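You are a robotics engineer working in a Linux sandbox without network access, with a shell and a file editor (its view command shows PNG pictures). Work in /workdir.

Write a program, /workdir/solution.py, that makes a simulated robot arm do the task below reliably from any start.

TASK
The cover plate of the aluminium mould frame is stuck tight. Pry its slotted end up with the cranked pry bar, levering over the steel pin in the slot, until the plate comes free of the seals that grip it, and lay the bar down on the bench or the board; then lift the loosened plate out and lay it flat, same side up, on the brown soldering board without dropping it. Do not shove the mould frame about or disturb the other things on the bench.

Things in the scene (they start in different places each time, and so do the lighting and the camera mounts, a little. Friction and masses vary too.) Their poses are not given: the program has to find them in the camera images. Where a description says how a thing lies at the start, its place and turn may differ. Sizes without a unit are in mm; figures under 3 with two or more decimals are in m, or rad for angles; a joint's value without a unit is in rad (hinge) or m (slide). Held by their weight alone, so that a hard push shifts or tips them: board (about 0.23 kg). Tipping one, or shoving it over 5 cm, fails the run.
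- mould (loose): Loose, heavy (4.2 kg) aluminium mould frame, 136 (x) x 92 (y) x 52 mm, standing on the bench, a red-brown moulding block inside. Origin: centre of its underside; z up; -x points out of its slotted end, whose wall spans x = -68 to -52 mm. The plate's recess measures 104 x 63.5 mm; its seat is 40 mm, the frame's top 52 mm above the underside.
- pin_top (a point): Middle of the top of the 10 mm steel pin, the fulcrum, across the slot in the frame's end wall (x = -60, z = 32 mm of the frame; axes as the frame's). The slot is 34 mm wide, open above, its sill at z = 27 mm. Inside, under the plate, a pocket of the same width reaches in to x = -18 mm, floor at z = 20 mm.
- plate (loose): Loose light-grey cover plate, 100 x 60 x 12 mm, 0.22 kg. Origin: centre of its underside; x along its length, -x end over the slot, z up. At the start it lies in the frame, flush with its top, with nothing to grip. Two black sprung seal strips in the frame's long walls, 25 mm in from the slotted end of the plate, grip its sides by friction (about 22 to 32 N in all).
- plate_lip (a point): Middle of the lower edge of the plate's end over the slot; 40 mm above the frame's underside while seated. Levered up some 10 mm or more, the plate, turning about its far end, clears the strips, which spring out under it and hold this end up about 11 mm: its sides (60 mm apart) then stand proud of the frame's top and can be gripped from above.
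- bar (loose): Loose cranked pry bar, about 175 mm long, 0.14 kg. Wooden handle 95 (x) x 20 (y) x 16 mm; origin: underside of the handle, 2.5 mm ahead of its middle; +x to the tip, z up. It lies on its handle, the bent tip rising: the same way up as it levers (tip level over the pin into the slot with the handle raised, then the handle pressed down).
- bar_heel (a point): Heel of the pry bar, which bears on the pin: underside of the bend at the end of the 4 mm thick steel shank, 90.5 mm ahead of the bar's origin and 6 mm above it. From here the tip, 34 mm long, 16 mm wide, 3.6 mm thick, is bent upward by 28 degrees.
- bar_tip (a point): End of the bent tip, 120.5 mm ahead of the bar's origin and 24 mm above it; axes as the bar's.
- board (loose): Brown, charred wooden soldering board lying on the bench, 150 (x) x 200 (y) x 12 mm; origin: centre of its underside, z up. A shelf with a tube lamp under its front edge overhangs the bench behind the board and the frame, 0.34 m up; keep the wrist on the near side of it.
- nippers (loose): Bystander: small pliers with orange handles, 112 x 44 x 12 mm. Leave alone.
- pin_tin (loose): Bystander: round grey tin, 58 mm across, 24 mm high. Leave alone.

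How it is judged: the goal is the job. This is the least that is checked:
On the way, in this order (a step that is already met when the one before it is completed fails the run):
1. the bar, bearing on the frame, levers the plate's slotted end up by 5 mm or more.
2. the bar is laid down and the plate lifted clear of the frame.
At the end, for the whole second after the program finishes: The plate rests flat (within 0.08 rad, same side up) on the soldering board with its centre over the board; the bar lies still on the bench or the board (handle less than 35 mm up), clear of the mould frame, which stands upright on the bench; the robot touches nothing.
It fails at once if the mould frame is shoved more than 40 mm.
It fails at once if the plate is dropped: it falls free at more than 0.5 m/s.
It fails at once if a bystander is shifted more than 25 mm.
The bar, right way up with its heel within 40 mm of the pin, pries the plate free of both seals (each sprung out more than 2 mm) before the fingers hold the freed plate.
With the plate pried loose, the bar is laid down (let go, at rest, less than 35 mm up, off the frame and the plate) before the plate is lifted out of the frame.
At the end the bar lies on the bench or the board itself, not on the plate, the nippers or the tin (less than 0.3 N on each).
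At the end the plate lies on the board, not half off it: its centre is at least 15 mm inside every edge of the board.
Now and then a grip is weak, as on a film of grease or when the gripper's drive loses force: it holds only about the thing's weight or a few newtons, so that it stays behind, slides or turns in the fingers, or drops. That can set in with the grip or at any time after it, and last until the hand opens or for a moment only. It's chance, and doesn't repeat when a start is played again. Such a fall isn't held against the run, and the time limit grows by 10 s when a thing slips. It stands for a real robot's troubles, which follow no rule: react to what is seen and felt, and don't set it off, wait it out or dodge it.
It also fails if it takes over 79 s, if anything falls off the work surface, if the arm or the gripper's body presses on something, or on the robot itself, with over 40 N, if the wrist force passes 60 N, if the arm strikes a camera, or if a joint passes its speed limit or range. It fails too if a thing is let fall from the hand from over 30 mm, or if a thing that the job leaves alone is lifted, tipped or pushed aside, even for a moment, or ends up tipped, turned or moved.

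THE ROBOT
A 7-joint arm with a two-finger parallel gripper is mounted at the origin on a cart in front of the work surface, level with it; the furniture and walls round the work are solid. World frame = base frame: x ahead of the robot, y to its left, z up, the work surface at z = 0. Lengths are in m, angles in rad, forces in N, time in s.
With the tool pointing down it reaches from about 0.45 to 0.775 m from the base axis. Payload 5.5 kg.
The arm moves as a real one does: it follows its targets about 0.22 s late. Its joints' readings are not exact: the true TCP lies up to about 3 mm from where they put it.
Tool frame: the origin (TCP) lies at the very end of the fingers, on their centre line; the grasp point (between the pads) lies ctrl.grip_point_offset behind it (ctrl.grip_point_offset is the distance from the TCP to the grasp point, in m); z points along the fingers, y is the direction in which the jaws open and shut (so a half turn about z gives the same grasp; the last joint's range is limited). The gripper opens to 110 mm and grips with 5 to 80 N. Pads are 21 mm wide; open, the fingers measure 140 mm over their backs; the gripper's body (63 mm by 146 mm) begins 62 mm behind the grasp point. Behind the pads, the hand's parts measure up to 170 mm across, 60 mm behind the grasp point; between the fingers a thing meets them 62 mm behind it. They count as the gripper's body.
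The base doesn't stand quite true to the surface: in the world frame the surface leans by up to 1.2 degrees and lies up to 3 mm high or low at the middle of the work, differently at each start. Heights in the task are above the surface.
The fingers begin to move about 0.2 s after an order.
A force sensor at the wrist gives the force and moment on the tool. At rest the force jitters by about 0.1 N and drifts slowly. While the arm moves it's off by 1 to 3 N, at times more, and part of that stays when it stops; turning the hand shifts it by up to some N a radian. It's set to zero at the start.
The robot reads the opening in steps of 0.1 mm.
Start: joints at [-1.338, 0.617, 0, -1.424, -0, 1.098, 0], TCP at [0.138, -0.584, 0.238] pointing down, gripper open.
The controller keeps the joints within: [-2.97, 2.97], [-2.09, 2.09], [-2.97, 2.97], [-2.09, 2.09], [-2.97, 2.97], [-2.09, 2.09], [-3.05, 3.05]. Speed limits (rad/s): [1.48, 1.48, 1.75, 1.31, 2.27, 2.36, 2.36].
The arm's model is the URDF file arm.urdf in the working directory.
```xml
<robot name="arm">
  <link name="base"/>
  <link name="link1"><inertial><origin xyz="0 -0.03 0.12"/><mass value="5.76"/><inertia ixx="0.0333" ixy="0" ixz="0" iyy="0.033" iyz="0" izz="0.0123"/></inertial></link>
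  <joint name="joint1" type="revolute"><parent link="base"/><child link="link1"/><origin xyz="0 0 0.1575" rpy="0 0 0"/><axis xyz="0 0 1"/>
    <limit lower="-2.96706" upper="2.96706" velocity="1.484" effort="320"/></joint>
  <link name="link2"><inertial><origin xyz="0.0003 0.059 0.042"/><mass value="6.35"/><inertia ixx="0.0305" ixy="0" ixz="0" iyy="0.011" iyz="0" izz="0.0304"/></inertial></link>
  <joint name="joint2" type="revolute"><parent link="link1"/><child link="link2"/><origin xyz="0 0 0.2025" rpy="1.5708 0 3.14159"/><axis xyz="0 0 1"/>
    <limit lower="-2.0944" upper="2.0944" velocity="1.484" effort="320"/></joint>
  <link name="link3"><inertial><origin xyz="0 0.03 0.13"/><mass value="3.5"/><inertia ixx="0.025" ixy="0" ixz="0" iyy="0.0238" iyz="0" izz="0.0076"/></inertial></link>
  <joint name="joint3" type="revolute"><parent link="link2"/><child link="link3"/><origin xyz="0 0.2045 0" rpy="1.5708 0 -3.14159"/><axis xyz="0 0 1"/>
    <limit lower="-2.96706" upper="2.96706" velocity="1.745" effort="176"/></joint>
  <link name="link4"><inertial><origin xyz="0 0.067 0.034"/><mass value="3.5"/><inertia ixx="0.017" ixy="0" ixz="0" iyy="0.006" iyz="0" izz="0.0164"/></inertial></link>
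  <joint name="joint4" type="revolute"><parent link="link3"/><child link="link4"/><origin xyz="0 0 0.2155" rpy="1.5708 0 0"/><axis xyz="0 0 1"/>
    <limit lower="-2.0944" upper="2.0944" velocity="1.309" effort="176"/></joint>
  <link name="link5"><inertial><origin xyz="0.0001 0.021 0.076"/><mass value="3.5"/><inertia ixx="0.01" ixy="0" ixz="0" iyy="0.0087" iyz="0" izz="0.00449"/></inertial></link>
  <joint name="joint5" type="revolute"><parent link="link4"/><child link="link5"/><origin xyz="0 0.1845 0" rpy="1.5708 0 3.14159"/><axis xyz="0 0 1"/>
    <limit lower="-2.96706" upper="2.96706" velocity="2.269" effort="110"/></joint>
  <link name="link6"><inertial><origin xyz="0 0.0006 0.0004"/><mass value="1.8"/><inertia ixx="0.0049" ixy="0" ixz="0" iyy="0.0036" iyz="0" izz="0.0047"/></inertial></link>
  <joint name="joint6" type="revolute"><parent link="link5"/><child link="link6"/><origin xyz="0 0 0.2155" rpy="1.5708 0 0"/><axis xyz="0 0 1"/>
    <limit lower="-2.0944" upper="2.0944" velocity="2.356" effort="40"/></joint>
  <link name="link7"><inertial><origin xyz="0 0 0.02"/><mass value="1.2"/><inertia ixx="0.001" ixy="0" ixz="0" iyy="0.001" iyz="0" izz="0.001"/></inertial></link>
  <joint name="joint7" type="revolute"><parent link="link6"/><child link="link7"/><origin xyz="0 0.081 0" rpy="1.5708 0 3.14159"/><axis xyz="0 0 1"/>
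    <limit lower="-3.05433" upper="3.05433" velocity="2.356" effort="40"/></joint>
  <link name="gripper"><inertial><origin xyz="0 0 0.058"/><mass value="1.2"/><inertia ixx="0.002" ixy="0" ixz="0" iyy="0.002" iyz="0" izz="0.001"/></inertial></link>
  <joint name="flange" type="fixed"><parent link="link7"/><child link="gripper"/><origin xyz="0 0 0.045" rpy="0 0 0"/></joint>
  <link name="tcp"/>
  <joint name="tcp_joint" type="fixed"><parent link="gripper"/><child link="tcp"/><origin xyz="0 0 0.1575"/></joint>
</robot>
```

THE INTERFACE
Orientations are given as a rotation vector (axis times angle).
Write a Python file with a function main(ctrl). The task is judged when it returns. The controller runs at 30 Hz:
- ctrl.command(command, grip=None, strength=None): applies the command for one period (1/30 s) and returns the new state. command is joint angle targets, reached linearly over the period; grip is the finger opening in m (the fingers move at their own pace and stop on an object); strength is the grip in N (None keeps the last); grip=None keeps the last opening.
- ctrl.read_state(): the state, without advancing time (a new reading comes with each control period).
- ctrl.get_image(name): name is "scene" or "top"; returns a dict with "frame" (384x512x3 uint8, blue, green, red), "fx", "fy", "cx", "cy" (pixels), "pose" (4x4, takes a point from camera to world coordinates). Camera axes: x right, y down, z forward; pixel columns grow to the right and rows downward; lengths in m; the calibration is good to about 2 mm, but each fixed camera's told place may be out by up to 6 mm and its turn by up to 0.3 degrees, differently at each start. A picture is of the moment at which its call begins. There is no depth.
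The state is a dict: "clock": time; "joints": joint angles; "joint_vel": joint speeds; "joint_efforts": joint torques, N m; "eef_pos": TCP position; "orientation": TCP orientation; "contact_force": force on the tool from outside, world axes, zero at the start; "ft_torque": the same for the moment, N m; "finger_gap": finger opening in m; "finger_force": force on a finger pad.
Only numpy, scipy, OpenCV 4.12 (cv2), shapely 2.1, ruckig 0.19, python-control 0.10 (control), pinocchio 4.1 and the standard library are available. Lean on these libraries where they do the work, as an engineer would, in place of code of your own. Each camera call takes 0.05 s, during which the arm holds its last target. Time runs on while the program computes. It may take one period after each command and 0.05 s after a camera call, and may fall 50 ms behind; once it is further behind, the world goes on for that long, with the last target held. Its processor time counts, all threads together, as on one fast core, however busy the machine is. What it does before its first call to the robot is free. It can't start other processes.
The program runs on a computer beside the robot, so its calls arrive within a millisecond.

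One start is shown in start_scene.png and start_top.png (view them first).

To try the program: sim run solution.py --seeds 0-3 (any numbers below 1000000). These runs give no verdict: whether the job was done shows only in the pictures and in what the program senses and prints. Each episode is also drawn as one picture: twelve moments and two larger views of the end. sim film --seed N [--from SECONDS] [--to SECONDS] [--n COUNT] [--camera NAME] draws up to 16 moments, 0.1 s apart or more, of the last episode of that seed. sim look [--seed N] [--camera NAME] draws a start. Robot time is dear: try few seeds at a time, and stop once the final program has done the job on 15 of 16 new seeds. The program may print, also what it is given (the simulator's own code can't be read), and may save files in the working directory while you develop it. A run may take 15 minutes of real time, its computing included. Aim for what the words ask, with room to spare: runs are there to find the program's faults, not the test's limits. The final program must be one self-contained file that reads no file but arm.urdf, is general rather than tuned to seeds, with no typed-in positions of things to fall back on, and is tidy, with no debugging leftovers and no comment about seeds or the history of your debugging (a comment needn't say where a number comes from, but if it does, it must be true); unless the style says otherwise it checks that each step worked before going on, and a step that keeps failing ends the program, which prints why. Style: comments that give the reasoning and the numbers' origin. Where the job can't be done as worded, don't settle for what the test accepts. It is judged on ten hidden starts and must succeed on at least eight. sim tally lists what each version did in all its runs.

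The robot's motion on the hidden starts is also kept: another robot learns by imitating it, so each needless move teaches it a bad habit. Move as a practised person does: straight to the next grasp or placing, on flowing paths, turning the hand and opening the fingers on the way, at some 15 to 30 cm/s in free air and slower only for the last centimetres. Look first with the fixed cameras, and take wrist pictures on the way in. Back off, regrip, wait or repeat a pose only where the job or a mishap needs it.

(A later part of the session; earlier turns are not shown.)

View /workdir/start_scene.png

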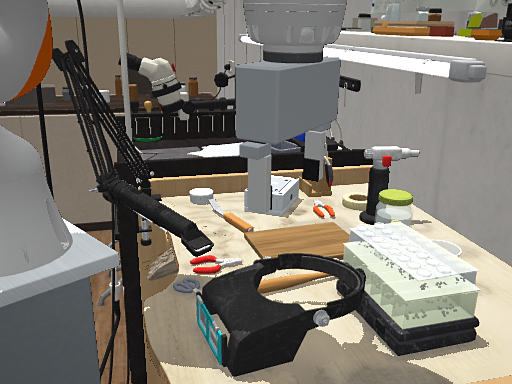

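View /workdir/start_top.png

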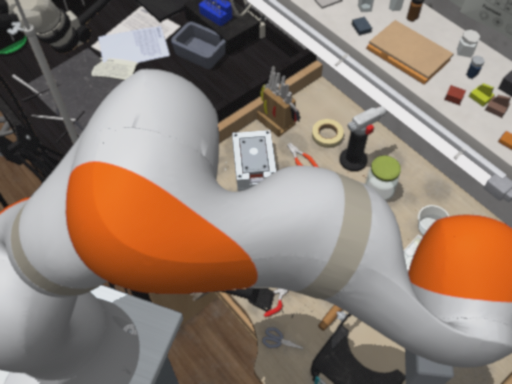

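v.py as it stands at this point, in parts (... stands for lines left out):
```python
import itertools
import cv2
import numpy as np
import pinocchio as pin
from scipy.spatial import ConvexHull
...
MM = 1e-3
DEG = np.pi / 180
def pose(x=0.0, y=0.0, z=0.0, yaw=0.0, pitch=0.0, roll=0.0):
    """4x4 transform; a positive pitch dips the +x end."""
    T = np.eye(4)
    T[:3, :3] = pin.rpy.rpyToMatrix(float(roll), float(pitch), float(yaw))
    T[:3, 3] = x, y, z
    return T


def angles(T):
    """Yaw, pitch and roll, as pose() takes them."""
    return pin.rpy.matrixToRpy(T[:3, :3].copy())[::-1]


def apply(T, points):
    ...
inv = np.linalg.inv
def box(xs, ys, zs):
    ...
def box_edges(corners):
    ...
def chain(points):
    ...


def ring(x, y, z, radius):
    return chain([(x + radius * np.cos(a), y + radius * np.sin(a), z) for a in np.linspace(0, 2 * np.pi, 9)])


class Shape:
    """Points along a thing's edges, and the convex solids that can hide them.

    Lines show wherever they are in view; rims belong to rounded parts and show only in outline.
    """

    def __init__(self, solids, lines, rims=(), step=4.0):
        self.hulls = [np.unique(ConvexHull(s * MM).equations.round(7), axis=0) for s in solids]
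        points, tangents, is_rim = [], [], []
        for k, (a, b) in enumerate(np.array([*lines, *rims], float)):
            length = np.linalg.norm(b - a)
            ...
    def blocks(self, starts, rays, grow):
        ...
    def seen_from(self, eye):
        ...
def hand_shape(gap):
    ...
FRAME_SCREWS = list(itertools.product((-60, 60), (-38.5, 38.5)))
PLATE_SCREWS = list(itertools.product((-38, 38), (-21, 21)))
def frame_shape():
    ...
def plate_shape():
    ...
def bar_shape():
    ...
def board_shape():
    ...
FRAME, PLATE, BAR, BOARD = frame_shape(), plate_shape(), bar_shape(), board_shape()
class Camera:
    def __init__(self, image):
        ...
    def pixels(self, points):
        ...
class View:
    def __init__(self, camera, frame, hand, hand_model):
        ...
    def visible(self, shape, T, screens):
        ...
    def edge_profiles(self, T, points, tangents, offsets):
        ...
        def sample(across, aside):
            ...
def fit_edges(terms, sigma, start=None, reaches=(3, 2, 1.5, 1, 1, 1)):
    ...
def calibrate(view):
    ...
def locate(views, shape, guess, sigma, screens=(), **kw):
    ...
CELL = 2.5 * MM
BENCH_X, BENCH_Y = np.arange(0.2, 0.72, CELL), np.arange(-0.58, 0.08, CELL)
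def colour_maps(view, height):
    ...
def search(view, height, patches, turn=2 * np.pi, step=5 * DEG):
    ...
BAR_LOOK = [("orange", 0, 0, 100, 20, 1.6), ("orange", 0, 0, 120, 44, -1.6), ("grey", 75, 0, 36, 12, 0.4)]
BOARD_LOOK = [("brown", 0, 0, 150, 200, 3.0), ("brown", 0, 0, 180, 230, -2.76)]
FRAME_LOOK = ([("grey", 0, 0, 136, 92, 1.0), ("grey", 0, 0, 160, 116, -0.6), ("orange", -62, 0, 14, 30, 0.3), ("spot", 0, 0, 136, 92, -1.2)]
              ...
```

```bash
cd /workdir; cat > solution.py <<'E'
"""Pry the cover plate out of the mould frame and lay it on the soldering board.

The bar's tip has only 4.4 mm of play between the pin and the plate, the cameras' told poses may be
out by 10 mm at the bench, and the arm is too stiff (about 30 N/mm) to grope its way. So both cameras
are calibrated on the robot's own hand, which takes out the joints' error too, and things are placed
by fitting wire models to the edges in both pictures. The wrist force only guards and confirms.
"""
import itertools

import cv2
import numpy as np
import pinocchio as pin
from numpy.linalg import inv, norm
from scipy.spatial import ConvexHull
from shapely import MultiPoint

cv2.setNumThreads(1)
MM = 1e-3
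DEG = np.pi / 180
PERIOD = 1 / 30


class Failure(Exception):
    """The job cannot go on."""


class Mishap(Exception):
    """A step went wrong, but may be tried again after a fresh look."""


# ---------------------------------------------------------------- geometry

def pose(x=0.0, y=0.0, z=0.0, yaw=0.0, pitch=0.0, roll=0.0):
    """4x4 transform; a positive pitch dips the +x end."""
    T = np.eye(4)
    T[:3, :3] = pin.rpy.rpyToMatrix(float(roll), float(pitch), float(yaw))
    T[:3, 3] = x, y, z
    return T


def angles(T):
    """Yaw, pitch and roll, as pose() takes them."""
    return pin.rpy.matrixToRpy(T[:3, :3].copy())[::-1]


def apply(T, points):
    return np.asarray(points) @ T[:3, :3].T + T[:3, 3]


def raised(T, height):
    return pose(z=height) @ T


def difference(A, B):
    """Shift and rotation vector, in world axes, that take pose A to pose B."""
    return B[:3, 3] - A[:3, 3], pin.log3(B[:3, :3] @ A[:3, :3].T)


def tilt(T):
    return np.arccos(np.clip(T[2, 2], -1, 1))


HAND_DOWN = pose(roll=np.pi)


# ---------------------------------------------------------------- wire models
# Sizes are in mm and come from the task; screw heads, chamfers and the hand's visible shell were
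# measured in camera pictures.

def box(xs, ys, zs):
    return np.array(list(itertools.product(xs, ys, zs)), float)


def box_edges(corners):
    return [corners[[i, i | bit]] for i in range(8) for bit in (1, 2, 4) if not i & bit]


def chain(points):
    return list(zip(points[:-1], points[1:]))


def circle(x, y, z, radius):
    return [(x + radius * np.cos(a), y + radius * np.sin(a), z) for a in np.linspace(0, 2 * np.pi, 9)]


class Shape:
    """Points along a thing's edges, and the convex solids that can hide them.

    Lines show wherever they are in view, rims only where they form the outline. Edges lower than
    `shaded` border on the thing's own shadow, so they are sought by tint and not by brightness.
    """

    def __init__(self, solids, lines=(), rims=(), shaded=-np.inf, step=3.0):
        self.corners = np.vstack(solids) * MM
        self.hulls = [np.unique(ConvexHull(np.array(s) * MM).equations.round(7), axis=0) for s in solids]
        points, tangents, is_rim = [], [], []
        for k, (a, b) in enumerate(np.array([*lines, *rims], float)):
            n = max(1, round(norm(b - a) / step))
            points.append(a + np.outer((np.arange(n) + 0.5) / n, b - a))
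            tangents += [(b - a) / norm(b - a)] * n
            is_rim += [k >= len(lines)] * n
        self.points, self.tangents, self.is_rim = np.vstack(points) * MM, np.array(tangents), np.array(is_rim)
        self.gains = np.where(self.points[:, 2:] < shaded * MM, (0, 1, 1), (1, 1, 1)).astype(np.float32)

    def blocks(self, starts, rays, grow=-0.2 * MM):
        """Which rays run through the solids, once these are grown all round by `grow`."""
        hit = np.zeros(len(starts), bool)
        for planes in self.hulls:
            slope = rays @ planes[:, :3].T + 1e-12
            t = (grow - planes[:, 3] - starts @ planes[:, :3].T) / slope
            hit |= np.where(slope < 0, t, 0).max(1) < np.where(slope > 0, t, 1).min(1)
        return hit

    def seen_from(self, eye):
        rays = eye - self.points
        return ~self.blocks(self.points, rays) & ~(self.is_rim & self.blocks(self.points, -rays))

    def footprint(self, T):
        return MultiPoint(apply(T, self.corners)[:, :2]).convex_hull


FRAME_SCREWS = list(itertools.product((-60, 60), (-38.5, 38.5)))
PLATE_SCREWS = list(itertools.product((-38, 38), (-21, 21)))


def hand_shape(gap, elbow):
    """The hand in the tool frame, with a rough wrist and forearm that only serve to hide things."""
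    g = gap / MM / 2
    body = box((-24, 24), (-72, 72), (-146.5, -75))
    pads, fingers, slides = (
        [box((-x, x), (side * (g + inner), side * (g + outer)), zs) for side in (-1, 1)]
        for x, inner, outer, zs in ((10.5, 0, 2.5, (-25, 0)), (10.5, 2.5, 14.5, (-62, 0)), (13, 2.5, 28, (-75, -62))))
    wrist = circle(0, 0, -147, 46) + circle(0, 0, -290, 115) + circle(0, 0, -380, 90)
    forearm = wrist[9:] + list(elbow / MM + box(*[(-70, 70)] * 3))
    return Shape([body, *pads, *fingers, *slides, wrist, forearm], box_edges(body),
                 [edge for part in pads + fingers for edge in box_edges(part)])


def frame_shape():
    solids = [box((-68, 68), (-46, 46), (0, 27)), box((-18, 68), (-46, 46), (0, 40)), box((52, 68), (-46, 46), (0, 52))]
    for side in (-1, 1):
        solids += [box((-68, 68), (side * 31.75, side * 46), (0, 52)), box((-68, -52), (side * 17, side * 46), (0, 52))]
    lines = [e for e in box_edges(box((-68, 68), (-46, 46), (0, 52))) if not (e[:, ::2] == (-68, 52)).all()]
    lines += chain([(-68, y, z) for y, z in ((-46, 52), (-17, 52), (-17, 27), (17, 27), (17, 52), (46, 52))])
    lines += [edge for x, y in FRAME_SCREWS for edge in chain(circle(x, y, 52, 3.7))]
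    return Shape(solids, lines, shaded=1)


def plate_shape():
    slab = box((-50, 50), (-30, 30), (0, 12))
    marks = [edge for x, y in PLATE_SCREWS for edge in chain(circle(x, y, 12, 3.7))] + chain(circle(8, 0, 12, 11))
    return Shape([slab], box_edges(slab) + marks, shaded=1)


def bar_shape():
    section = [(-7, 0), (7, 0), (10, 3), (10, 13), (7, 16), (-7, 16), (-10, 13), (-10, 3), (-7, 0)]
    butt, neck = ([(x, y, z) for y, z in section] for x in (-50, 45))
    shank = box((53, 90.5), (-8, 8), (6, 10))
    tip = apply(pose(90.5, 0, 6, pitch=-28 * DEG), box((0, 34), (-8, 8), (0, 3.6)))
    steel = [e for e in box_edges(shank) + box_edges(tip) if abs(e[:, 0].mean() - 90) > 3]  # no seam at the bend
    return Shape([butt + neck, shank, tip], rims=chain(butt) + list(zip(butt[:8], neck)) + steel, shaded=np.inf)


def board_shape():
    slab = box((-75, 75), (-100, 100), (0, 12))
    return Shape([slab], rims=box_edges(slab), shaded=np.inf, step=6)


FRAME, PLATE, BAR, BOARD = frame_shape(), plate_shape(), bar_shape(), board_shape()


# ---------------------------------------------------------------- fitting models to edges

class Camera:
    def __init__(self, image):
        self.focal = np.array([image["fx"], image["fy"]])
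        self.centre = np.array([image["cx"], image["cy"]])
        self.told = self.pose = np.array(image["pose"])
        self.error = np.zeros(6)
        self.sightings = []

    def pixels(self, points):
        return points[..., :2] / points[..., 2:] * self.focal + self.centre

    def calibrate(self, view):
        """Correct the camera's pose so that it sees the hand where the joints put it."""
        edges = view.visible(view.hand_shape, view.hand)

        def place(error):
            return inv(self.told @ pose(*error)) @ view.hand

        if not self.sightings:
            # The stated errors add up to some 8 pixels, too far for the fit: try every whole shift first.
            _, normals, contrast = view.contrast(place(self.error), edges, np.arange(-15, 15.1, 0.5))
            shifts = np.array(list(itertools.product(range(-10, 11), repeat=2)))
            index = np.rint((normals @ shifts.T + 15) * 2).astype(int)
            du, dv = shifts[np.take_along_axis(np.minimum(contrast, 0.2), index, 1).sum(0).argmax()] / self.focal
            self.error[4:] = -du, dv
        self.sightings = self.sightings[:3] + [(view, edges, place)]
        self.error, support = fit_edges(self.sightings, [4 * MM] * 3 + [0.2 * DEG] * 3, (1.5, 1, 1), self.error)
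        self.pose = self.told @ pose(*self.error)
        return support


class View:
    """One picture, with the hand's pose at that moment."""

    def __init__(self, camera, picture, hand, shape):
        self.camera, self.picture, self.hand, self.hand_shape = camera, picture, hand, shape
        colour = picture.astype(np.float32)
        b, g, r = cv2.split(cv2.log(colour + 15))
        # Brightness and two tints; being ratios, the tints hardly change in a shadow.
        self.features = cv2.merge([cv2.cvtColor(colour, cv2.COLOR_BGR2GRAY) / 250, 2.0 * (r - g), 1.3 * (r - b)])

    def visible(self, shape, T, screens=()):
        """The edge points of a shape at pose T that neither it, the arm nor the screens hide."""
        eye = self.camera.pose[:3, 3]
        keep = shape.seen_from(apply(inv(T), eye))
        for other, place in [(self.hand_shape, self.hand), *screens]:
            if other is not shape:
                points = apply(inv(place) @ T, shape.points)
                keep &= ~other.blocks(points, apply(inv(place), eye) - points, 1 * MM)
        return shape.points[keep], shape.tangents[keep], shape.gains[keep]

    def contrast(self, T, edges, offsets):
        """Pixels and normals of edge points (T leads into the camera), and the contrast along each normal."""
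        points, tangents, gains = edges
        uv = self.camera.pixels(apply(T, points))
        along = self.camera.pixels(apply(T, points + MM * tangents)) - uv
        along /= norm(along, axis=1, keepdims=True)
        normals = along[:, ::-1] * (1, -1)

        def sample(across, aside):
            at = ((uv + aside * along)[:, None] + (offsets + across)[:, None] * normals[:, None]).astype(np.float32)
            return cv2.remap(self.features, at, None, cv2.INTER_LINEAR, borderMode=cv2.BORDER_REPLICATE)

        jump = sum(sample(0.75, aside) - sample(-0.75, aside) for aside in (-0.5, 0.5)) / 2
        return uv, normals, norm(jump * gains[:, None], axis=2)


CLEAR_EDGE = 0.15  # contrast at which an edge counts in full
WIDE, NARROW = (3, 2, 1.5, 1, 1, 1), (1.5, 1, 1)  # pixels searched in each round of a fit


def fit_edges(terms, sigma, reaches, start=None):
    """Robust Gauss-Newton fit of parameters x, with a prior of spread `sigma` about zero.

    Each term is (view, edges, place), where place(x) takes the model into that camera.
    Returns x and the support: the share of the visible points that lie on a clear edge.
    """
    sigma = np.array(sigma)
    x = np.zeros(len(sigma)) if start is None else start.copy()
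    terms = [term for term in terms if len(term[1][0])]
    if not terms:
        return x, 0.0
    for reach in reaches:
        offsets = np.arange(-2 * reach, 2 * reach + 0.01, 0.25)
        rows, misses, weights = [], [], []
        for view, edges, place in terms:
            uv, normals, contrast = view.contrast(place(x), edges, offsets)
            contrast = cv2.GaussianBlur(contrast, (5, 1), 1.2)
            inner = contrast[:, 1:-1]
            peaks = inner * (inner > contrast[:, :-2]) * (inner >= contrast[:, 2:])
            best = (peaks * np.exp(-0.5 * (offsets[1:-1] / reach) ** 2)).argmax(1)
            misses.append(offsets[best + 1])
            weights.append(np.minimum(peaks[np.arange(len(best)), best] / CLEAR_EDGE, 1) ** 2)
            nudged = [view.camera.pixels(apply(place(x + 0.01 * d), edges[0])) for d in np.diag(sigma)]
            rows.append(((np.array(nudged) - uv) * normals).sum(2).T / 0.01)
        J, miss, weight = np.vstack(rows), np.concatenate(misses), np.concatenate(weights)
        step = np.zeros(len(x))
        for _ in range(4):
            w = weight / (1 + ((miss - J @ step) / (0.5 * reach)) ** 2)
            step = np.linalg.solve(J.T * w @ J + np.eye(len(x)), J.T * w @ miss - x / sigma)
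        x += step * sigma
    return x, float(np.mean(weight * (np.abs(miss - J @ step) < 0.8)))


def locate(views, shape, guess, spread, reaches=WIDE, screens=(), pivot=pose()):
    """Refine a pose. `spread` names the free arguments of pose(), taken about the pivot, with their priors."""
    def moved(x):
        return guess @ pivot @ pose(**dict(zip(spread, x))) @ inv(pivot)

    terms = [(view, view.visible(shape, guess, screens), lambda x, eye=inv(view.camera.pose): eye @ moved(x))
             for view in views]
    x, support = fit_edges(terms, list(spread.values()), reaches)
    return moved(x), support


def locate_best(views, shape, guesses, spread, **options):
    """The best supported of the fits from several guesses."""
    fits = [locate(views, shape, guess, spread, (3, 2, 1), **options) for guess in guesses]
    return locate(views, shape, max(fits, key=lambda fit: fit[1])[0], spread, NARROW, **options)


LYING = dict(x=5 * MM, y=5 * MM, z=4 * MM, yaw=3 * DEG, pitch=0.5 * DEG, roll=0.5 * DEG)
FALLEN = dict(x=8 * MM, y=8 * MM, z=8 * MM, yaw=5 * DEG, pitch=8 * DEG, roll=4 * DEG)
IN_FINGERS = dict(x=3 * MM, z=3 * MM, pitch=5 * DEG)  # flat pads fix the other three


# ---------------------------------------------------------------- finding things by colour

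CELL = 2.5 * MM  # about one pixel of the top camera
BENCH_X, BENCH_Y = np.arange(0.2, 0.72, CELL), np.arange(-0.58, 0.08, CELL)  # the bench within the arm's reach

# How things look from above: (colour, x, y, length, width in mm, weight). A wider patch of negative
# weight asks for the colour to stop at the thing's border. A clean match scores about 1.
BAR_LOOK = [("orange", 0, 0, 100, 20, 1.6), ("orange", 0, 0, 120, 44, -1.6), ("grey", 75, 0, 36, 12, 0.4)]
BOARD_LOOK = [("brown", 0, 0, 150, 200, 3.0), ("brown", 0, 0, 180, 230, -2.76)]
FRAME_LOOK = [("grey", 0, 0, 136, 92, 1.0), ("grey", 0, 0, 160, 116, -0.6), ("orange", -62, 0, 14, 30, 0.3),
              ("spot", 0, 0, 136, 92, -1.2)] + [("spot", x, y, 7, 7, 0.15) for x, y in FRAME_SCREWS + PLATE_SCREWS]
PLATE_LOOK = [("grey", 0, 0, 100, 60, 0.5), ("spot", 0, 0, 94, 54, -1.2)] + [
    ("spot", x, y, 7, 7, 0.3) for x, y in PLATE_SCREWS]


def colour_maps(view, height):
    """Plan views, at the given height, of how well each cell shows each colour."""
    x, y = np.meshgrid(BENCH_X, BENCH_Y)
    uv = view.camera.pixels(apply(inv(view.camera.pose), np.dstack([x, y, np.full_like(x, height)])))
    plan = cv2.remap(view.picture, uv.astype(np.float32), None, cv2.INTER_LINEAR)
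    b, g, r = cv2.split(np.log(plan.astype(np.float32) + 2))
    bench = (r - b > 0.1) & (r - b < 0.35)  # the pale wood sets the white balance
    red, warm = r - g - np.median((r - g)[bench]), r - b - np.median((r - b)[bench])
    spots = cv2.morphologyEx(g, cv2.MORPH_BLACKHAT, np.ones((5, 5), np.uint8))
    maps = {"grey": np.interp(warm, (-0.14, -0.04), (1, 0)),
            "brown": np.interp(red, (0.05, 0.1, 0.22, 0.3), (0, 1, 1, 0)),
            "orange": np.interp(red, (0.14, 0.26, 0.5, 0.7), (0, 1, 1, 0)),
            "spot": np.interp(spots, (0.1, 0.5), (0, 1))}
    return {colour: values.astype(np.float32) for colour, values in maps.items()}


def search(view, height, patches, turn=2 * np.pi):
    """The place and yaw, in the plane at the given height, where the patches match best, and the score."""
    maps = colour_maps(view, height)
    half = int(max(np.hypot(abs(x) + dx / 2, abs(y) + dy / 2) for _, x, y, dx, dy, _ in patches) * MM / CELL) + 1
    axis = np.arange(-half, half + 1) * CELL / MM
    templates = {}
    for colour, x, y, dx, dy, weight in patches:
        cover = np.outer(*(np.clip((d / 2 - abs(axis - c)) * MM / CELL + 0.5, 0, 1) for c, d in ((y, dy), (x, dx))))
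        templates[colour] = templates.get(colour, 0) + (weight * cover / cover.sum()).astype(np.float32)
    matches = []
    for yaw in np.arange(0, turn, 6 * DEG):
        spin = cv2.getRotationMatrix2D((half, half), -yaw / DEG, 1)
        scores = sum(cv2.matchTemplate(maps[colour], cv2.warpAffine(template, spin, template.shape), cv2.TM_CCORR)
                     for colour, template in templates.items())
        _, score, _, (i, j) = cv2.minMaxLoc(scores)
        matches.append((pose(BENCH_X[i + half], BENCH_Y[j + half], height, yaw), score))
    return max(matches, key=lambda match: match[1])


def along_ray(view, T, height):
    """T, slid along the camera's line of sight to the given height."""
    ray = view.camera.pose[:3, 3] - T[:3, 3]
    return pose(*ray * (height - T[2, 3]) / ray[2]) @ T


# ---------------------------------------------------------------- the arm

FAST, NEAR, CREEP = 0.2, 0.07, 0.008  # mean speeds, m/s; a move peaks at 1.5 times its mean
TURN_RATE = 0.9  # mean, rad/s
ELBOW_LIMIT = 2.06  # 0.03 rad inside the joint's range


class Arm:
    def __init__(self, ctrl):
        self.ctrl = ctrl
        self.model = pin.buildModelFromUrdf("arm.urdf")
        self.data = self.model.createData()
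        self.tcp = self.model.getFrameId("tcp")
        self.state = ctrl.read_state()
        self.q = np.array(self.state["joints"])
        self.forces = [np.zeros(3)]

    @property
    def hand(self):
        return self.forward(self.state["joints"])

    @property
    def target(self):
        return self.forward(self.q)

    @property
    def gap(self):
        return self.state["finger_gap"]

    def force(self, periods=1):
        return np.mean(self.forces[-periods:], axis=0)

    def forward(self, q, link="tcp"):
        pin.framesForwardKinematics(self.model, self.data, np.asarray(q))
        return self.data.oMf[self.model.getFrameId(link)].homogeneous.copy()

    def solve(self, T):
        """Joint angles for a hand pose, near the present ones. Joint 3 rests, which keeps the elbow up."""
        q = self.q.copy()
        for _ in range(30):
            error = np.concatenate(difference(self.forward(q), T))
            if norm(error) < 1e-6:
                break
            J = pin.computeFrameJacobian(self.model, self.data, q, self.tcp, pin.LOCAL_WORLD_ALIGNED)
            J[:, 2] = 0
            step = J.T @ np.linalg.solve(J @ J.T + 1e-6 * np.eye(6), error)
            q += step / max(1, np.abs(step).max() / 0.3)
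        return q

    def reaches(self, T):
        return abs(self.solve(T)[3]) < ELBOW_LIMIT

    def step(self, T=None, grip=None, strength=None):
        """One control period toward hand pose T, within the joints' range and 80 % of their speed."""
        if T is not None:
            limit = self.model.upperPositionLimit - 0.015
            change = np.clip(self.solve(T), -limit, limit) - self.q
            self.q = self.q + change / max(1, np.abs(change / (0.8 * PERIOD * self.model.velocityLimit)).max())
        self.state = self.ctrl.command(self.q, grip, strength)
        self.forces.append(np.array(self.state["contact_force"]))

    def move(self, *legs, tool=pose(), until=None):
        """Take the tool (a pose in the hand) through legs of (pose, speed[, turn rate]).

        Each leg starts while the last one is dying away, which rounds the corners and keeps the
        hand moving. Returns True if until() ended the move early.
        """
        start = last = self.target @ tool
        plan, end, previous = [], 0.0, 0.0
        for goal, speed, *rate in legs:
            shift, turn = difference(last, goal)
            duration = max(norm(shift) / speed, norm(turn) / (rate[0] if rate else TURN_RATE), 0.4)
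            begin = end - 0.5 * min(previous, duration)
            plan.append((begin, duration, shift, turn))
            last, end, previous = goal, begin + duration, duration
        for t in np.arange(PERIOD, end + PERIOD, PERIOD):
            T = start.copy()
            for begin, duration, shift, turn in plan:
                u = np.clip((t - begin) / duration, 0, 1)
                share = u * u * (3 - 2 * u)
                T[:3, 3] += share * shift
                T[:3, :3] = pin.exp3(share * turn) @ T[:3, :3]
            self.step(T @ inv(tool))
            if until and until():
                return True
        return False

    def settle(self, within=1.2 * MM, until=None):
        """Let the arm catch up with its target. Returns True if until() came first."""
        for _ in range(20):
            if norm(difference(self.hand, self.target)[0]) < within:
                break
            self.step()
            if until and until():
                return True
        return False

    def halt(self):
        """Stop where the hand is now: its target runs 0.22 s ahead and would press on."""
        here = self.hand
        for _ in range(3):
            self.step(here)

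    def fingers(self, gap, strength=None):
        """Order the fingers to move, without waiting for them."""
        self.step(grip=gap, strength=strength)
        self.fingers_done = self.state["clock"] + 0.35  # 0.2 s of delay, then a short travel

    def await_fingers(self):
        self.step()
        while self.state["clock"] < self.fingers_done:
            self.step()


# ---------------------------------------------------------------- the job

# At the start the arm hides the work from the top camera. From this pose on the way in, both
# cameras see the work and the hand, and the wrist is well short of the shelf.
LOOKOUT = pose(0.43, -0.35, 0.19, yaw=90 * DEG) @ HAND_DOWN

HEEL = pose(90.5 * MM, 0, 6 * MM)
BAR_GRIP = pose(15 * MM, 0, 8 * MM)  # about the balance point, so that a weak grip has no moment to hold
BAR_OPEN, BAR_FORCE = 40 * MM, 60
PLATE_OPEN, PLATE_FORCE = 78 * MM, 40
SEATED = pose(z=40 * MM)
HINGE = pose(x=50 * MM)  # the plate's far end, about which it turns


def heel_at(x, z, pitch):
    """Pose of the bar's heel in the mould frame, from mm and degrees; at 28 degrees the tip is level."""
    return pose(x * MM, 0, z * MM, pitch=pitch * DEG)


OVER_SLOT = heel_at(-114, 70, 28)  # the tip clears the frame's top by 18 mm
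AT_SLOT = heel_at(-108, 37, 28)  # the tip is 6 mm outside the wall
OVER_PIN = heel_at(-92, 33.8, 28)  # the tip passes about midway between the pin (32) and the plate (40)
INSERTED = heel_at(-58.5, 33.5, 28)
BITING = heel_at(-58.5, 31.8, 20)  # heel on the pin; 34 sin(8 deg) = 4.7 mm brings the tip up to the plate
LEVERED = heel_at(-57, 31.8, -2)  # the lip is 15 mm up, 5 mm more than frees it
EASED = heel_at(-60, 34, 17)  # the tip is 4 mm under the freed plate
WITHDRAWN = heel_at(-108, 36, 17)


class Job:
    def __init__(self, ctrl):
        self.ctrl, self.arm = ctrl, Arm(ctrl)
        self.cameras = {}

    def look(self, calibrate=True):
        arm, views = self.arm, []
        arm.settle()
        for name in ("top", "scene"):
            arm.state = self.ctrl.read_state()
            image = self.ctrl.get_image(name)
            camera = self.cameras.setdefault(name, Camera(image))
            elbow = (inv(arm.hand) @ arm.forward(arm.state["joints"], "link4"))[:3, 3]
            views.append(View(camera, image["frame"], arm.hand, hand_shape(arm.gap, elbow)))
            if calibrate:
                camera.calibrate(views[-1])
        return views

    def run(self):
        arm = self.arm
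        arm.fingers(BAR_OPEN)
        arm.move((LOOKOUT, FAST))
        first = self.look()

        def find(shape, height, patches, turn=2 * np.pi):
            guess, score = search(first[0], height, patches, turn)
            return locate(first, shape, raised(guess, -height), LYING)[0]
        frame, bar = find(FRAME, 52 * MM, FRAME_LOOK), find(BAR, 10 * MM, BAR_LOOK)

        def hold(lean, roll=0):
            return BAR_GRIP @ pose(roll=roll) @ pose(pitch=lean) @ pose(z=-5 * MM + 10.5 * MM * abs(lean) + 30 * MM * abs(roll)) @ HAND_DOWN
        lean = next(a for a in np.arange(0, 25, 2) * DEG if all(arm.reaches(frame @ k @ inv(HEEL) @ hold(a)) for k in (LEVERED, WITHDRAWN)))
        roll = next(a for a in np.arange(0, 12) * DEG if arm.reaches(raised(bar, 0.05) @ hold(lean, a)))
        print('lean', lean / DEG, 'roll', roll / DEG)
        grasp = bar @ hold(lean, roll)
        arm.move((raised(grasp, 0.055), FAST), (grasp, NEAR))
        arm.settle(2 * MM)
        arm.fingers(0, BAR_FORCE)
        board = find(BOARD, 8 * MM, BOARD_LOOK, np.pi)
        arm.await_fingers()
        views = self.look()
        home = locate(first, BAR, bar, LYING, NARROW)[0]
        _, pitch, _ = angles(inv(arm.hand @ HAND_DOWN) @ home)
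        x, _, z = (inv(arm.hand @ HAND_DOWN) @ home @ BAR_GRIP)[:3, 3]
        held = HAND_DOWN @ pose(x, 0, z, pitch=pitch) @ inv(BAR_GRIP)
        locate(views, BAR, arm.hand @ held, IN_FINGERS, pivot=BAR_GRIP)
        down = arm.hand @ held
        arm.move((raised(down @ HEEL, 0.055), FAST), (frame @ OVER_SLOT, FAST), (frame @ AT_SLOT, NEAR), tool=held @ HEEL)
        views = self.look()
        frame = locate(first + views, FRAME, frame, LYING, NARROW, [(BAR, arm.hand @ held)])[0]
        held = inv(arm.hand) @ locate(views, BAR, arm.hand @ held, IN_FINGERS, pivot=BAR_GRIP)[0]
        self.probe(frame, held)
        arm.move((frame @ OVER_PIN, 0.035), (frame @ INSERTED, 0.04), (frame @ BITING, NEAR, 0.25),
                 (frame @ LEVERED, NEAR, 0.25), tool=held @ HEEL)
        views = self.look(False)
        held = inv(arm.hand) @ locate(views, BAR, arm.hand @ held, IN_FINGERS, screens=[(FRAME, frame)], pivot=BAR_GRIP)[0]
        arm.move((frame @ EASED, NEAR, 0.6), (frame @ WITHDRAWN, 0.1), (raised(frame @ WITHDRAWN, 0.032), FAST),
                 (raised(down @ HEEL, 0.055), FAST), (raised(down @ HEEL, 1.5 * MM), NEAR), tool=held @ HEEL)
        arm.settle(2 * MM)
        arm.fingers(BAR_OPEN)
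        arm.await_fingers()
        views = self.look(False)
        locate(views, FRAME, frame, LYING)
        plate = locate_best(views, PLATE, [frame @ SEATED @ HINGE @ pose(pitch=a) @ inv(HINGE) for a in (0, .04, .08, .11, .15)],
                            dict(pitch=0.03, y=1 * MM, x=1 * MM), screens=[(FRAME, frame)], pivot=HINGE)[0]
        print('plate', angles(inv(frame) @ plate))
        grasp = frame @ pose(-10 * MM, 0, 53.5 * MM) @ HAND_DOWN
        arm.move((raised(arm.target, 0.085), FAST), (raised(grasp, 0.035), FAST))
        arm.fingers(PLATE_OPEN)
        arm.move((grasp, 0.04))
        arm.settle(2 * MM)
        self.probe2(frame)
        arm.fingers(0, PLATE_FORCE)
        arm.await_fingers()
        held = inv(arm.hand) @ plate
        goal = board @ pose(z=12 * MM, yaw=angles(inv(board) @ plate)[0])
        arm.move((raised(plate, 0.035), NEAR), (raised(goal, 0.06), FAST), (raised(goal, 5 * MM), NEAR), tool=held)
        arm.settle()
        base = arm.force(3)[2]
        arm.move((raised(goal, -5 * MM), 0.005), tool=held, until=lambda: arm.force()[2] - base > 2)
        print('plate touch', (inv(goal) @ arm.hand @ held)[2, 3] / MM)
        arm.halt()
        arm.fingers(PLATE_OPEN)
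        arm.await_fingers()
        arm.move((raised(arm.target, 0.06), FAST))
        locate(self.look(False), PLATE, goal, LYING)


def main(ctrl):
    Job(ctrl).run()
E
cat > harness.py <<'E'

# ---- development harness
import pickle as _pk, traceback as _tb
_main = main; _locate = locate; _search = search; _best = locate_best
def _f(T): return '(%s | %s)' % (' '.join('%.1f' % v for v in T[:3, 3] / MM), ' '.join('%.1f' % v for v in angles(T) / DEG))
_C = {}
_N = {id(FRAME): 'frame', id(BAR): 'bar', id(PLATE): 'plate', id(BOARD): 'board'}
def locate(views, shape, guess, *a, **k):
    T, s = _locate(views, shape, guess, *a, **k)
    if not _C.get('quiet'):
        print('%.1f %s %s d%s sup %.2f' % (_C['c'].t, _N[id(shape)], _f(T), _f(inv(guess) @ T), s)); _C['c'].fits.append((_C['c'].t, _N[id(shape)], T, guess, s))
    return T, s
def locate_best(views, shape, guesses, *a, **k):
    _C['quiet'] = 1; T, s = _best(views, shape, guesses, *a, **k); _C['quiet'] = 0
    print('%.1f best %s %s d%s sup %.2f' % (_C['c'].t, _N[id(shape)], _f(T), _f(inv(guesses[0]) @ T), s)); _C['c'].fits.append((_C['c'].t, _N[id(shape)], T, guesses[0], s))
    return T, s
def search(*a):
    T, s = _search(*a); print('   search %s %.2f' % (_f(T), s)); return T, s
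class _Ctl:
    def __init__(s, c): s.c = c; s.log = []; s.ims = []; s.fits = []; s.t = 0; s.grip_point_offset = c.grip_point_offset; s.grip = .11; s.strength = 40; s.n = 0
    def read_state(s): return s.c.read_state()
    def get_image(s, n):
        st = s.c.read_state(); im = s.c.get_image(n); s.ims.append((n, st, im)); return im
    def command(s, q, grip=None, strength=None):
        if grip is not None:
            if grip == 0 and s.grip > 0: s.n += 1; s.t0 = s.t
            s.grip = grip
        if strength is not None: s.strength = strength
        g, f = fault(s)
        st = s.c.command(q, g, f); s.t = st['clock']; s.log.append((np.array(q), s.grip, st)); return st
def fault(s): return s.grip, s.strength
def main(ctrl):
    c = _C['c'] = _Ctl(ctrl)
    try: _main(c)
    except Exception: print(_tb.format_exc())
    finally:
        k = '%05d' % (abs(c.ims[0][2]['pose'][0, 3]) * 1e7 % 1e5)
        _pk.dump((c.log, c.ims, c.fits), open('data/run_%s.pkl' % k, 'wb')); print('KEY', k)
E
cat > probes.py <<'E'
def _probe(self, frame, held):
    arm=self.arm; arm.move((frame@heel_at(-88,36,28),.03),tool=held@HEEL); arm.settle(.2*MM); b=arm.force(4)[2]
    arm.move((frame@heel_at(-88,28,28),.003),tool=held@HEEL,until=lambda:arm.force()[2]-b>1.2)
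    print('PROBE pin (32)',_f(inv(frame)@arm.hand@held@HEEL)); arm.halt()
    z=(inv(frame)@arm.hand@held@HEEL)[2,3]/MM+1.8
    arm.move((frame@heel_at(-88,z,28),.03),(frame@heel_at(-58,z,28),.03),tool=held@HEEL); arm.settle(.2*MM); b=arm.force(4)
    arm.move((frame@heel_at(-46,z,28),.003),tool=held@HEEL,until=lambda:norm(arm.force()-b)>2)
    print('PROBE pocket (-52)',_f(inv(frame)@arm.hand@held@HEEL)); arm.halt()
def _probe2(self, frame):
    arm=self.arm; arm.settle(.2*MM); b=arm.force(4)[2]
    T=arm.target; arm.move((raised(T,-4*MM),.002),until=lambda:arm.force()[2]>2.5)
    print('PROBE top (52)',_f(inv(frame)@arm.hand),b); arm.move((raised(arm.hand,1.2*MM),.02))
Job.probe=_probe; Job.probe2=_probe2
E
cat > go.sh <<'E'
#!/bin/bash
# usage: go.sh seeds [extra.py]
cat solution.py harness.py $2 > dev.py; sim run dev.py --seeds $1 > log.txt
python3 - <<'P'
import re,os
t=open('log.txt').read()
for blk in re.split(r'\n(?=seed \d+:)',t):
    m=re.match(r'seed (\d+):.*?KEY (\d+)',blk,re.S)
    if m: os.rename(f'data/run_{m[2]}.pkl',f'data/r{m[1]}.pkl')
P
cat log.txt
E
chmod +x go.sh; cat > plot.py <<'E'
import sys,pickle,numpy as np
import matplotlib; matplotlib.use('Agg'); import matplotlib.pyplot as plt
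S=sys.argv[1:]; f,A=plt.subplots(2*len(S),1,figsize=(20,4.5*len(S)),squeeze=False); A=A[:,0]
for i,s in enumerate(S):
    log,ims,fits=pickle.load(open(f'data/r{s}.pkl','rb')); g=lambda k:np.array([x[2][k] for x in log]); t=g('clock')
    a=A[2*i];a.plot(t,g('contact_force'));a.set_title(s);a.grid();a.set_xticks(np.arange(0,t[-1]))
    a=A[2*i+1];P=g('eef_pos');a.plot(t[1:],np.linalg.norm(np.diff(P,axis=0),axis=1)/np.diff(t)*300,label='3x cm/s');a.plot(t,g('finger_gap')*1e3,label='gap');a.plot(t,g('finger_force'),label='ff');a.plot(t,P[:,2]*1e3,label='z');a.set_ylim(0,120);a.grid();a.legend(loc=2);a.set_xticks(np.arange(0,t[-1]))
plt.tight_layout();plt.savefig('pics/p.png',dpi=90)
E
./go.sh 0-2 probes.py; python3 plot.py 0 1 2
```

View /workdir/pics/p.png

```text
seed 0: ran (29.31 s, 0.17 s of it while the program computed)
  peaks (forces smoothed over 0.04 s; joint_speed as a share of its limit): {'wrist_N': 9.29, 'joint_speed': 0.62}
  printed:
       search (540.0 -205.0 52.0 | 60.0 -0.0 0.0) 0.87
    2.2 frame (538.1 -204.7 1.3 | 60.9 -0.1 -0.3) d(-0.6 1.8 1.3 | 0.9 -0.1 -0.3) sup 0.87
       search (392.5 -187.5 10.0 | 90.0 -0.0 0.0) 1.20
    2.2 bar (391.6 -186.2 2.9 | 91.2 -0.2 0.1) d(1.3 0.9 2.9 | 1.2 -0.2 0.1) sup 0.83
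    lean 0.0 roll 0.0
       search (412.5 -392.5 8.0 | 66.0 -0.0 0.0) 0.93
    4.3 board (415.8 -391.5 -1.1 | 68.4 0.2 0.9) d(2.2 -2.6 -1.1 | 2.4 0.2 0.9) sup 0.55
    4.6 bar (391.9 -185.5 2.5 | 91.2 -0.3 0.3) d(0.7 -0.4 -0.3 | 0.1 -0.1 0.1) sup 0.83
    4.6 bar (391.6 -184.8 1.5 | 91.2 -0.8 0.1) d(0.8 0.0 -1.0 | 0.0 -0.5 -0.0) sup 0.96
    6.6 frame (540.6 -203.7 1.4 | 61.0 -0.2 -0.7) d(2.0 -1.7 0.1 | 0.1 -0.1 -0.4) sup 0.85
    6.6 bar (445.2 -370.9 74.5 | 60.8 27.1 -0.3) d(0.9 0.0 -0.8 | 0.0 -0.8 -0.0) sup 0.85
    PROBE pin (32) (-88.0 0.0 31.0 | 0.0 28.0 0.0)
    PROBE pocket (-52) (-51.1 0.1 32.4 | -0.0 28.0 0.0)
    17.0 bar (469.3 -331.4 24.8 | 61.0 -1.9 -0.7) d(1.3 -0.0 0.7 | 0.0 -0.2 -0.0) sup 0.81
    20.0 frame (539.7 -204.2 1.5 | 61.2 -0.2 -0.4) d(-0.9 0.6 0.1 | 0.2 0.0 0.3) sup 0.84
    20.0 best plate (539.0 -202.3 46.5 | 61.0 5.7 -0.7) d(0.7 1.5 5.2 | 0.0 6.0 0.0) sup 0.63
    plate [1.19942806e-16 1.04678973e-01 6.63790221e-18]
    PROBE top (52) (-10.0 0.0 53.0 | -0.0 -0.0 -180.0) -0.1390935959225556
    plate touch 3.7479263707478685
    27.9 plate (415.7 -394.2 12.2 | 60.2 0.4 1.0) d(-2.4 -1.0 1.3 | -0.7 0.0 0.1) sup 0.66
    KEY 70942
seed 1: ran (28.64 s, 0.17 s of it while the program computed)
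  peaks (forces smoothed over 0.04 s; joint_speed as a share of its limit): {'wrist_N': 13.06, 'joint_speed': 0.78}
  printed:
       search (515.0 -142.5 52.0 | 72.0 -0.0 0.0) 0.82
    2.2 frame (517.3 -141.1 -2.7 | 69.8 0.3 0.3) d(2.0 -1.7 -2.7 | -2.2 0.3 0.3) sup 0.87
       search (385.0 -217.5 10.0 | 96.0 -0.0 0.0) 1.20
    2.2 bar (385.3 -216.4 0.2 | 93.8 -0.0 0.1) d(1.0 -0.4 0.2 | -2.2 -0.0 0.1) sup 0.90
    lean 0.0 roll 0.0
       search (412.5 -380.0 8.0 | 66.0 -0.0 0.0) 0.94
    4.2 board (417.2 -378.7 -3.3 | 64.6 0.3 1.2) d(3.1 -3.8 -3.3 | -1.4 0.3 1.2) sup 0.57
    4.5 bar (385.4 -216.8 0.2 | 93.6 0.0 0.3) d(-0.3 -0.1 -0.0 | -0.2 0.0 0.1) sup 0.87
    4.5 bar (385.3 -215.9 -0.0 | 93.8 -0.2 0.1) d(0.8 -0.0 -0.2 | 0.0 -0.2 -0.0) sup 0.87
    6.2 frame (518.2 -142.2 -2.2 | 69.5 0.5 0.4) d(-0.7 -1.3 0.5 | -0.3 0.3 0.1) sup 0.77
    6.2 bar (452.1 -319.0 72.0 | 70.0 27.6 0.4) d(1.3 -0.0 -0.4 | 0.0 -0.6 0.0) sup 0.72
    PROBE pin (32) (-88.0 0.0 31.0 | 0.0 28.0 0.0)
    PROBE pocket (-52) (-51.7 0.1 32.5 | -0.0 28.0 0.0)
    16.3 bar (466.9 -279.2 23.4 | 69.4 -1.2 0.5) d(0.9 0.0 0.7 | 0.0 -0.3 0.0) sup 0.68
    19.0 frame (521.4 -138.0 -4.0 | 69.7 0.5 0.8) d(5.1 -1.5 -1.7 | 0.2 -0.0 0.4) sup 0.91
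    19.0 best plate (518.9 -141.7 43.3 | 69.5 6.9 0.4) d(0.2 -0.1 5.5 | 0.0 6.4 0.0) sup 0.69
    plate [0.         0.11096617 0.        ]
    PROBE top (52) (-10.0 -0.0 52.3 | -0.0 0.0 -180.0) -0.17845494949840263
    plate touch 3.552573730991466
    27.2 plate (416.5 -380.6 11.3 | 70.0 0.3 1.5) d(-2.0 0.3 2.6 | 0.6 0.1 0.3) sup 0.68
    KEY 86610
seed 2: ran (31.72 s, 0.16 s of it while the program computed)
  peaks (forces smoothed over 0.04 s; joint_speed as a share of its limit): {'wrist_N': 14.76, 'joint_speed': 0.63}
  printed:
       search (500.0 -187.5 52.0 | 12.0 -0.0 0.0) 0.92
    2.2 frame (502.0 -187.0 -0.8 | 14.3 -0.2 0.5) d(2.1 0.1 -0.8 | 2.3 -0.2 0.5) sup 0.92
       search (377.5 -185.0 10.0 | 84.0 -0.0 0.0) 1.14
    2.2 bar (375.7 -185.1 1.9 | 80.9 -0.1 0.1) d(-0.3 1.8 1.9 | -3.1 -0.1 0.1) sup 0.70
    lean 0.0 roll 2.0
       search (415.0 -387.5 8.0 | 72.0 -0.0 0.0) 0.92
    4.3 board (420.0 -387.0 -4.0 | 69.8 0.0 0.6) d(2.0 -4.6 -4.0 | -2.2 0.0 0.6) sup 0.66
    4.7 bar (377.1 -184.9 0.4 | 80.6 -0.1 0.1) d(0.4 -1.4 -1.5 | -0.3 0.1 0.1) sup 0.76
    4.7 bar (375.7 -182.7 -1.1 | 80.8 -1.5 2.1) d(1.9 -0.0 -1.5 | 0.0 -1.4 0.0) sup 0.80
    6.9 frame (502.6 -187.4 -0.7 | 14.4 -0.1 0.8) d(0.4 -0.5 0.1 | 0.1 0.1 0.2) sup 0.93
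    6.9 bar (317.1 -234.8 70.9 | 14.6 26.4 0.6) d(1.1 -0.0 -2.0 | 0.0 -1.4 0.0) sup 0.75
    PROBE pin (32) (-88.0 0.0 30.8 | 0.0 28.0 0.0)
    PROBE pocket (-52) (-49.6 0.0 32.3 | -0.0 28.0 0.0)
    17.7 bar (363.8 -223.0 22.9 | 14.3 -2.0 0.8) d(4.1 0.0 0.3 | 0.0 -0.5 -0.0) sup 0.80
    20.9 frame (502.2 -187.5 -0.4 | 14.3 0.1 1.0) d(-0.3 -0.0 0.3 | -0.0 0.2 0.3) sup 0.86
    20.9 best plate (502.6 -189.0 44.8 | 14.4 6.2 0.8) d(-0.3 -1.0 5.6 | 0.0 6.3 0.0) sup 0.64
    plate [0.         0.11036873 0.        ]
    PROBE top (52) (-10.0 -0.0 51.4 | 0.0 -0.0 180.0) 0.2924444853812227
    plate touch 0.49836374757062946
    30.3 plate (421.7 -385.7 7.3 | 13.8 0.4 0.2) d(1.9 0.9 -0.6 | -0.6 -0.1 -0.1) sup 0.73
    KEY 55627
seed 0 drawn, picture: /workdir/pics/film_19_0.png
seed 1 drawn, picture: /workdir/pics/film_19_1.png
seed 2 drawn, picture: /workdir/pics/film_19_2.png
3 run
```

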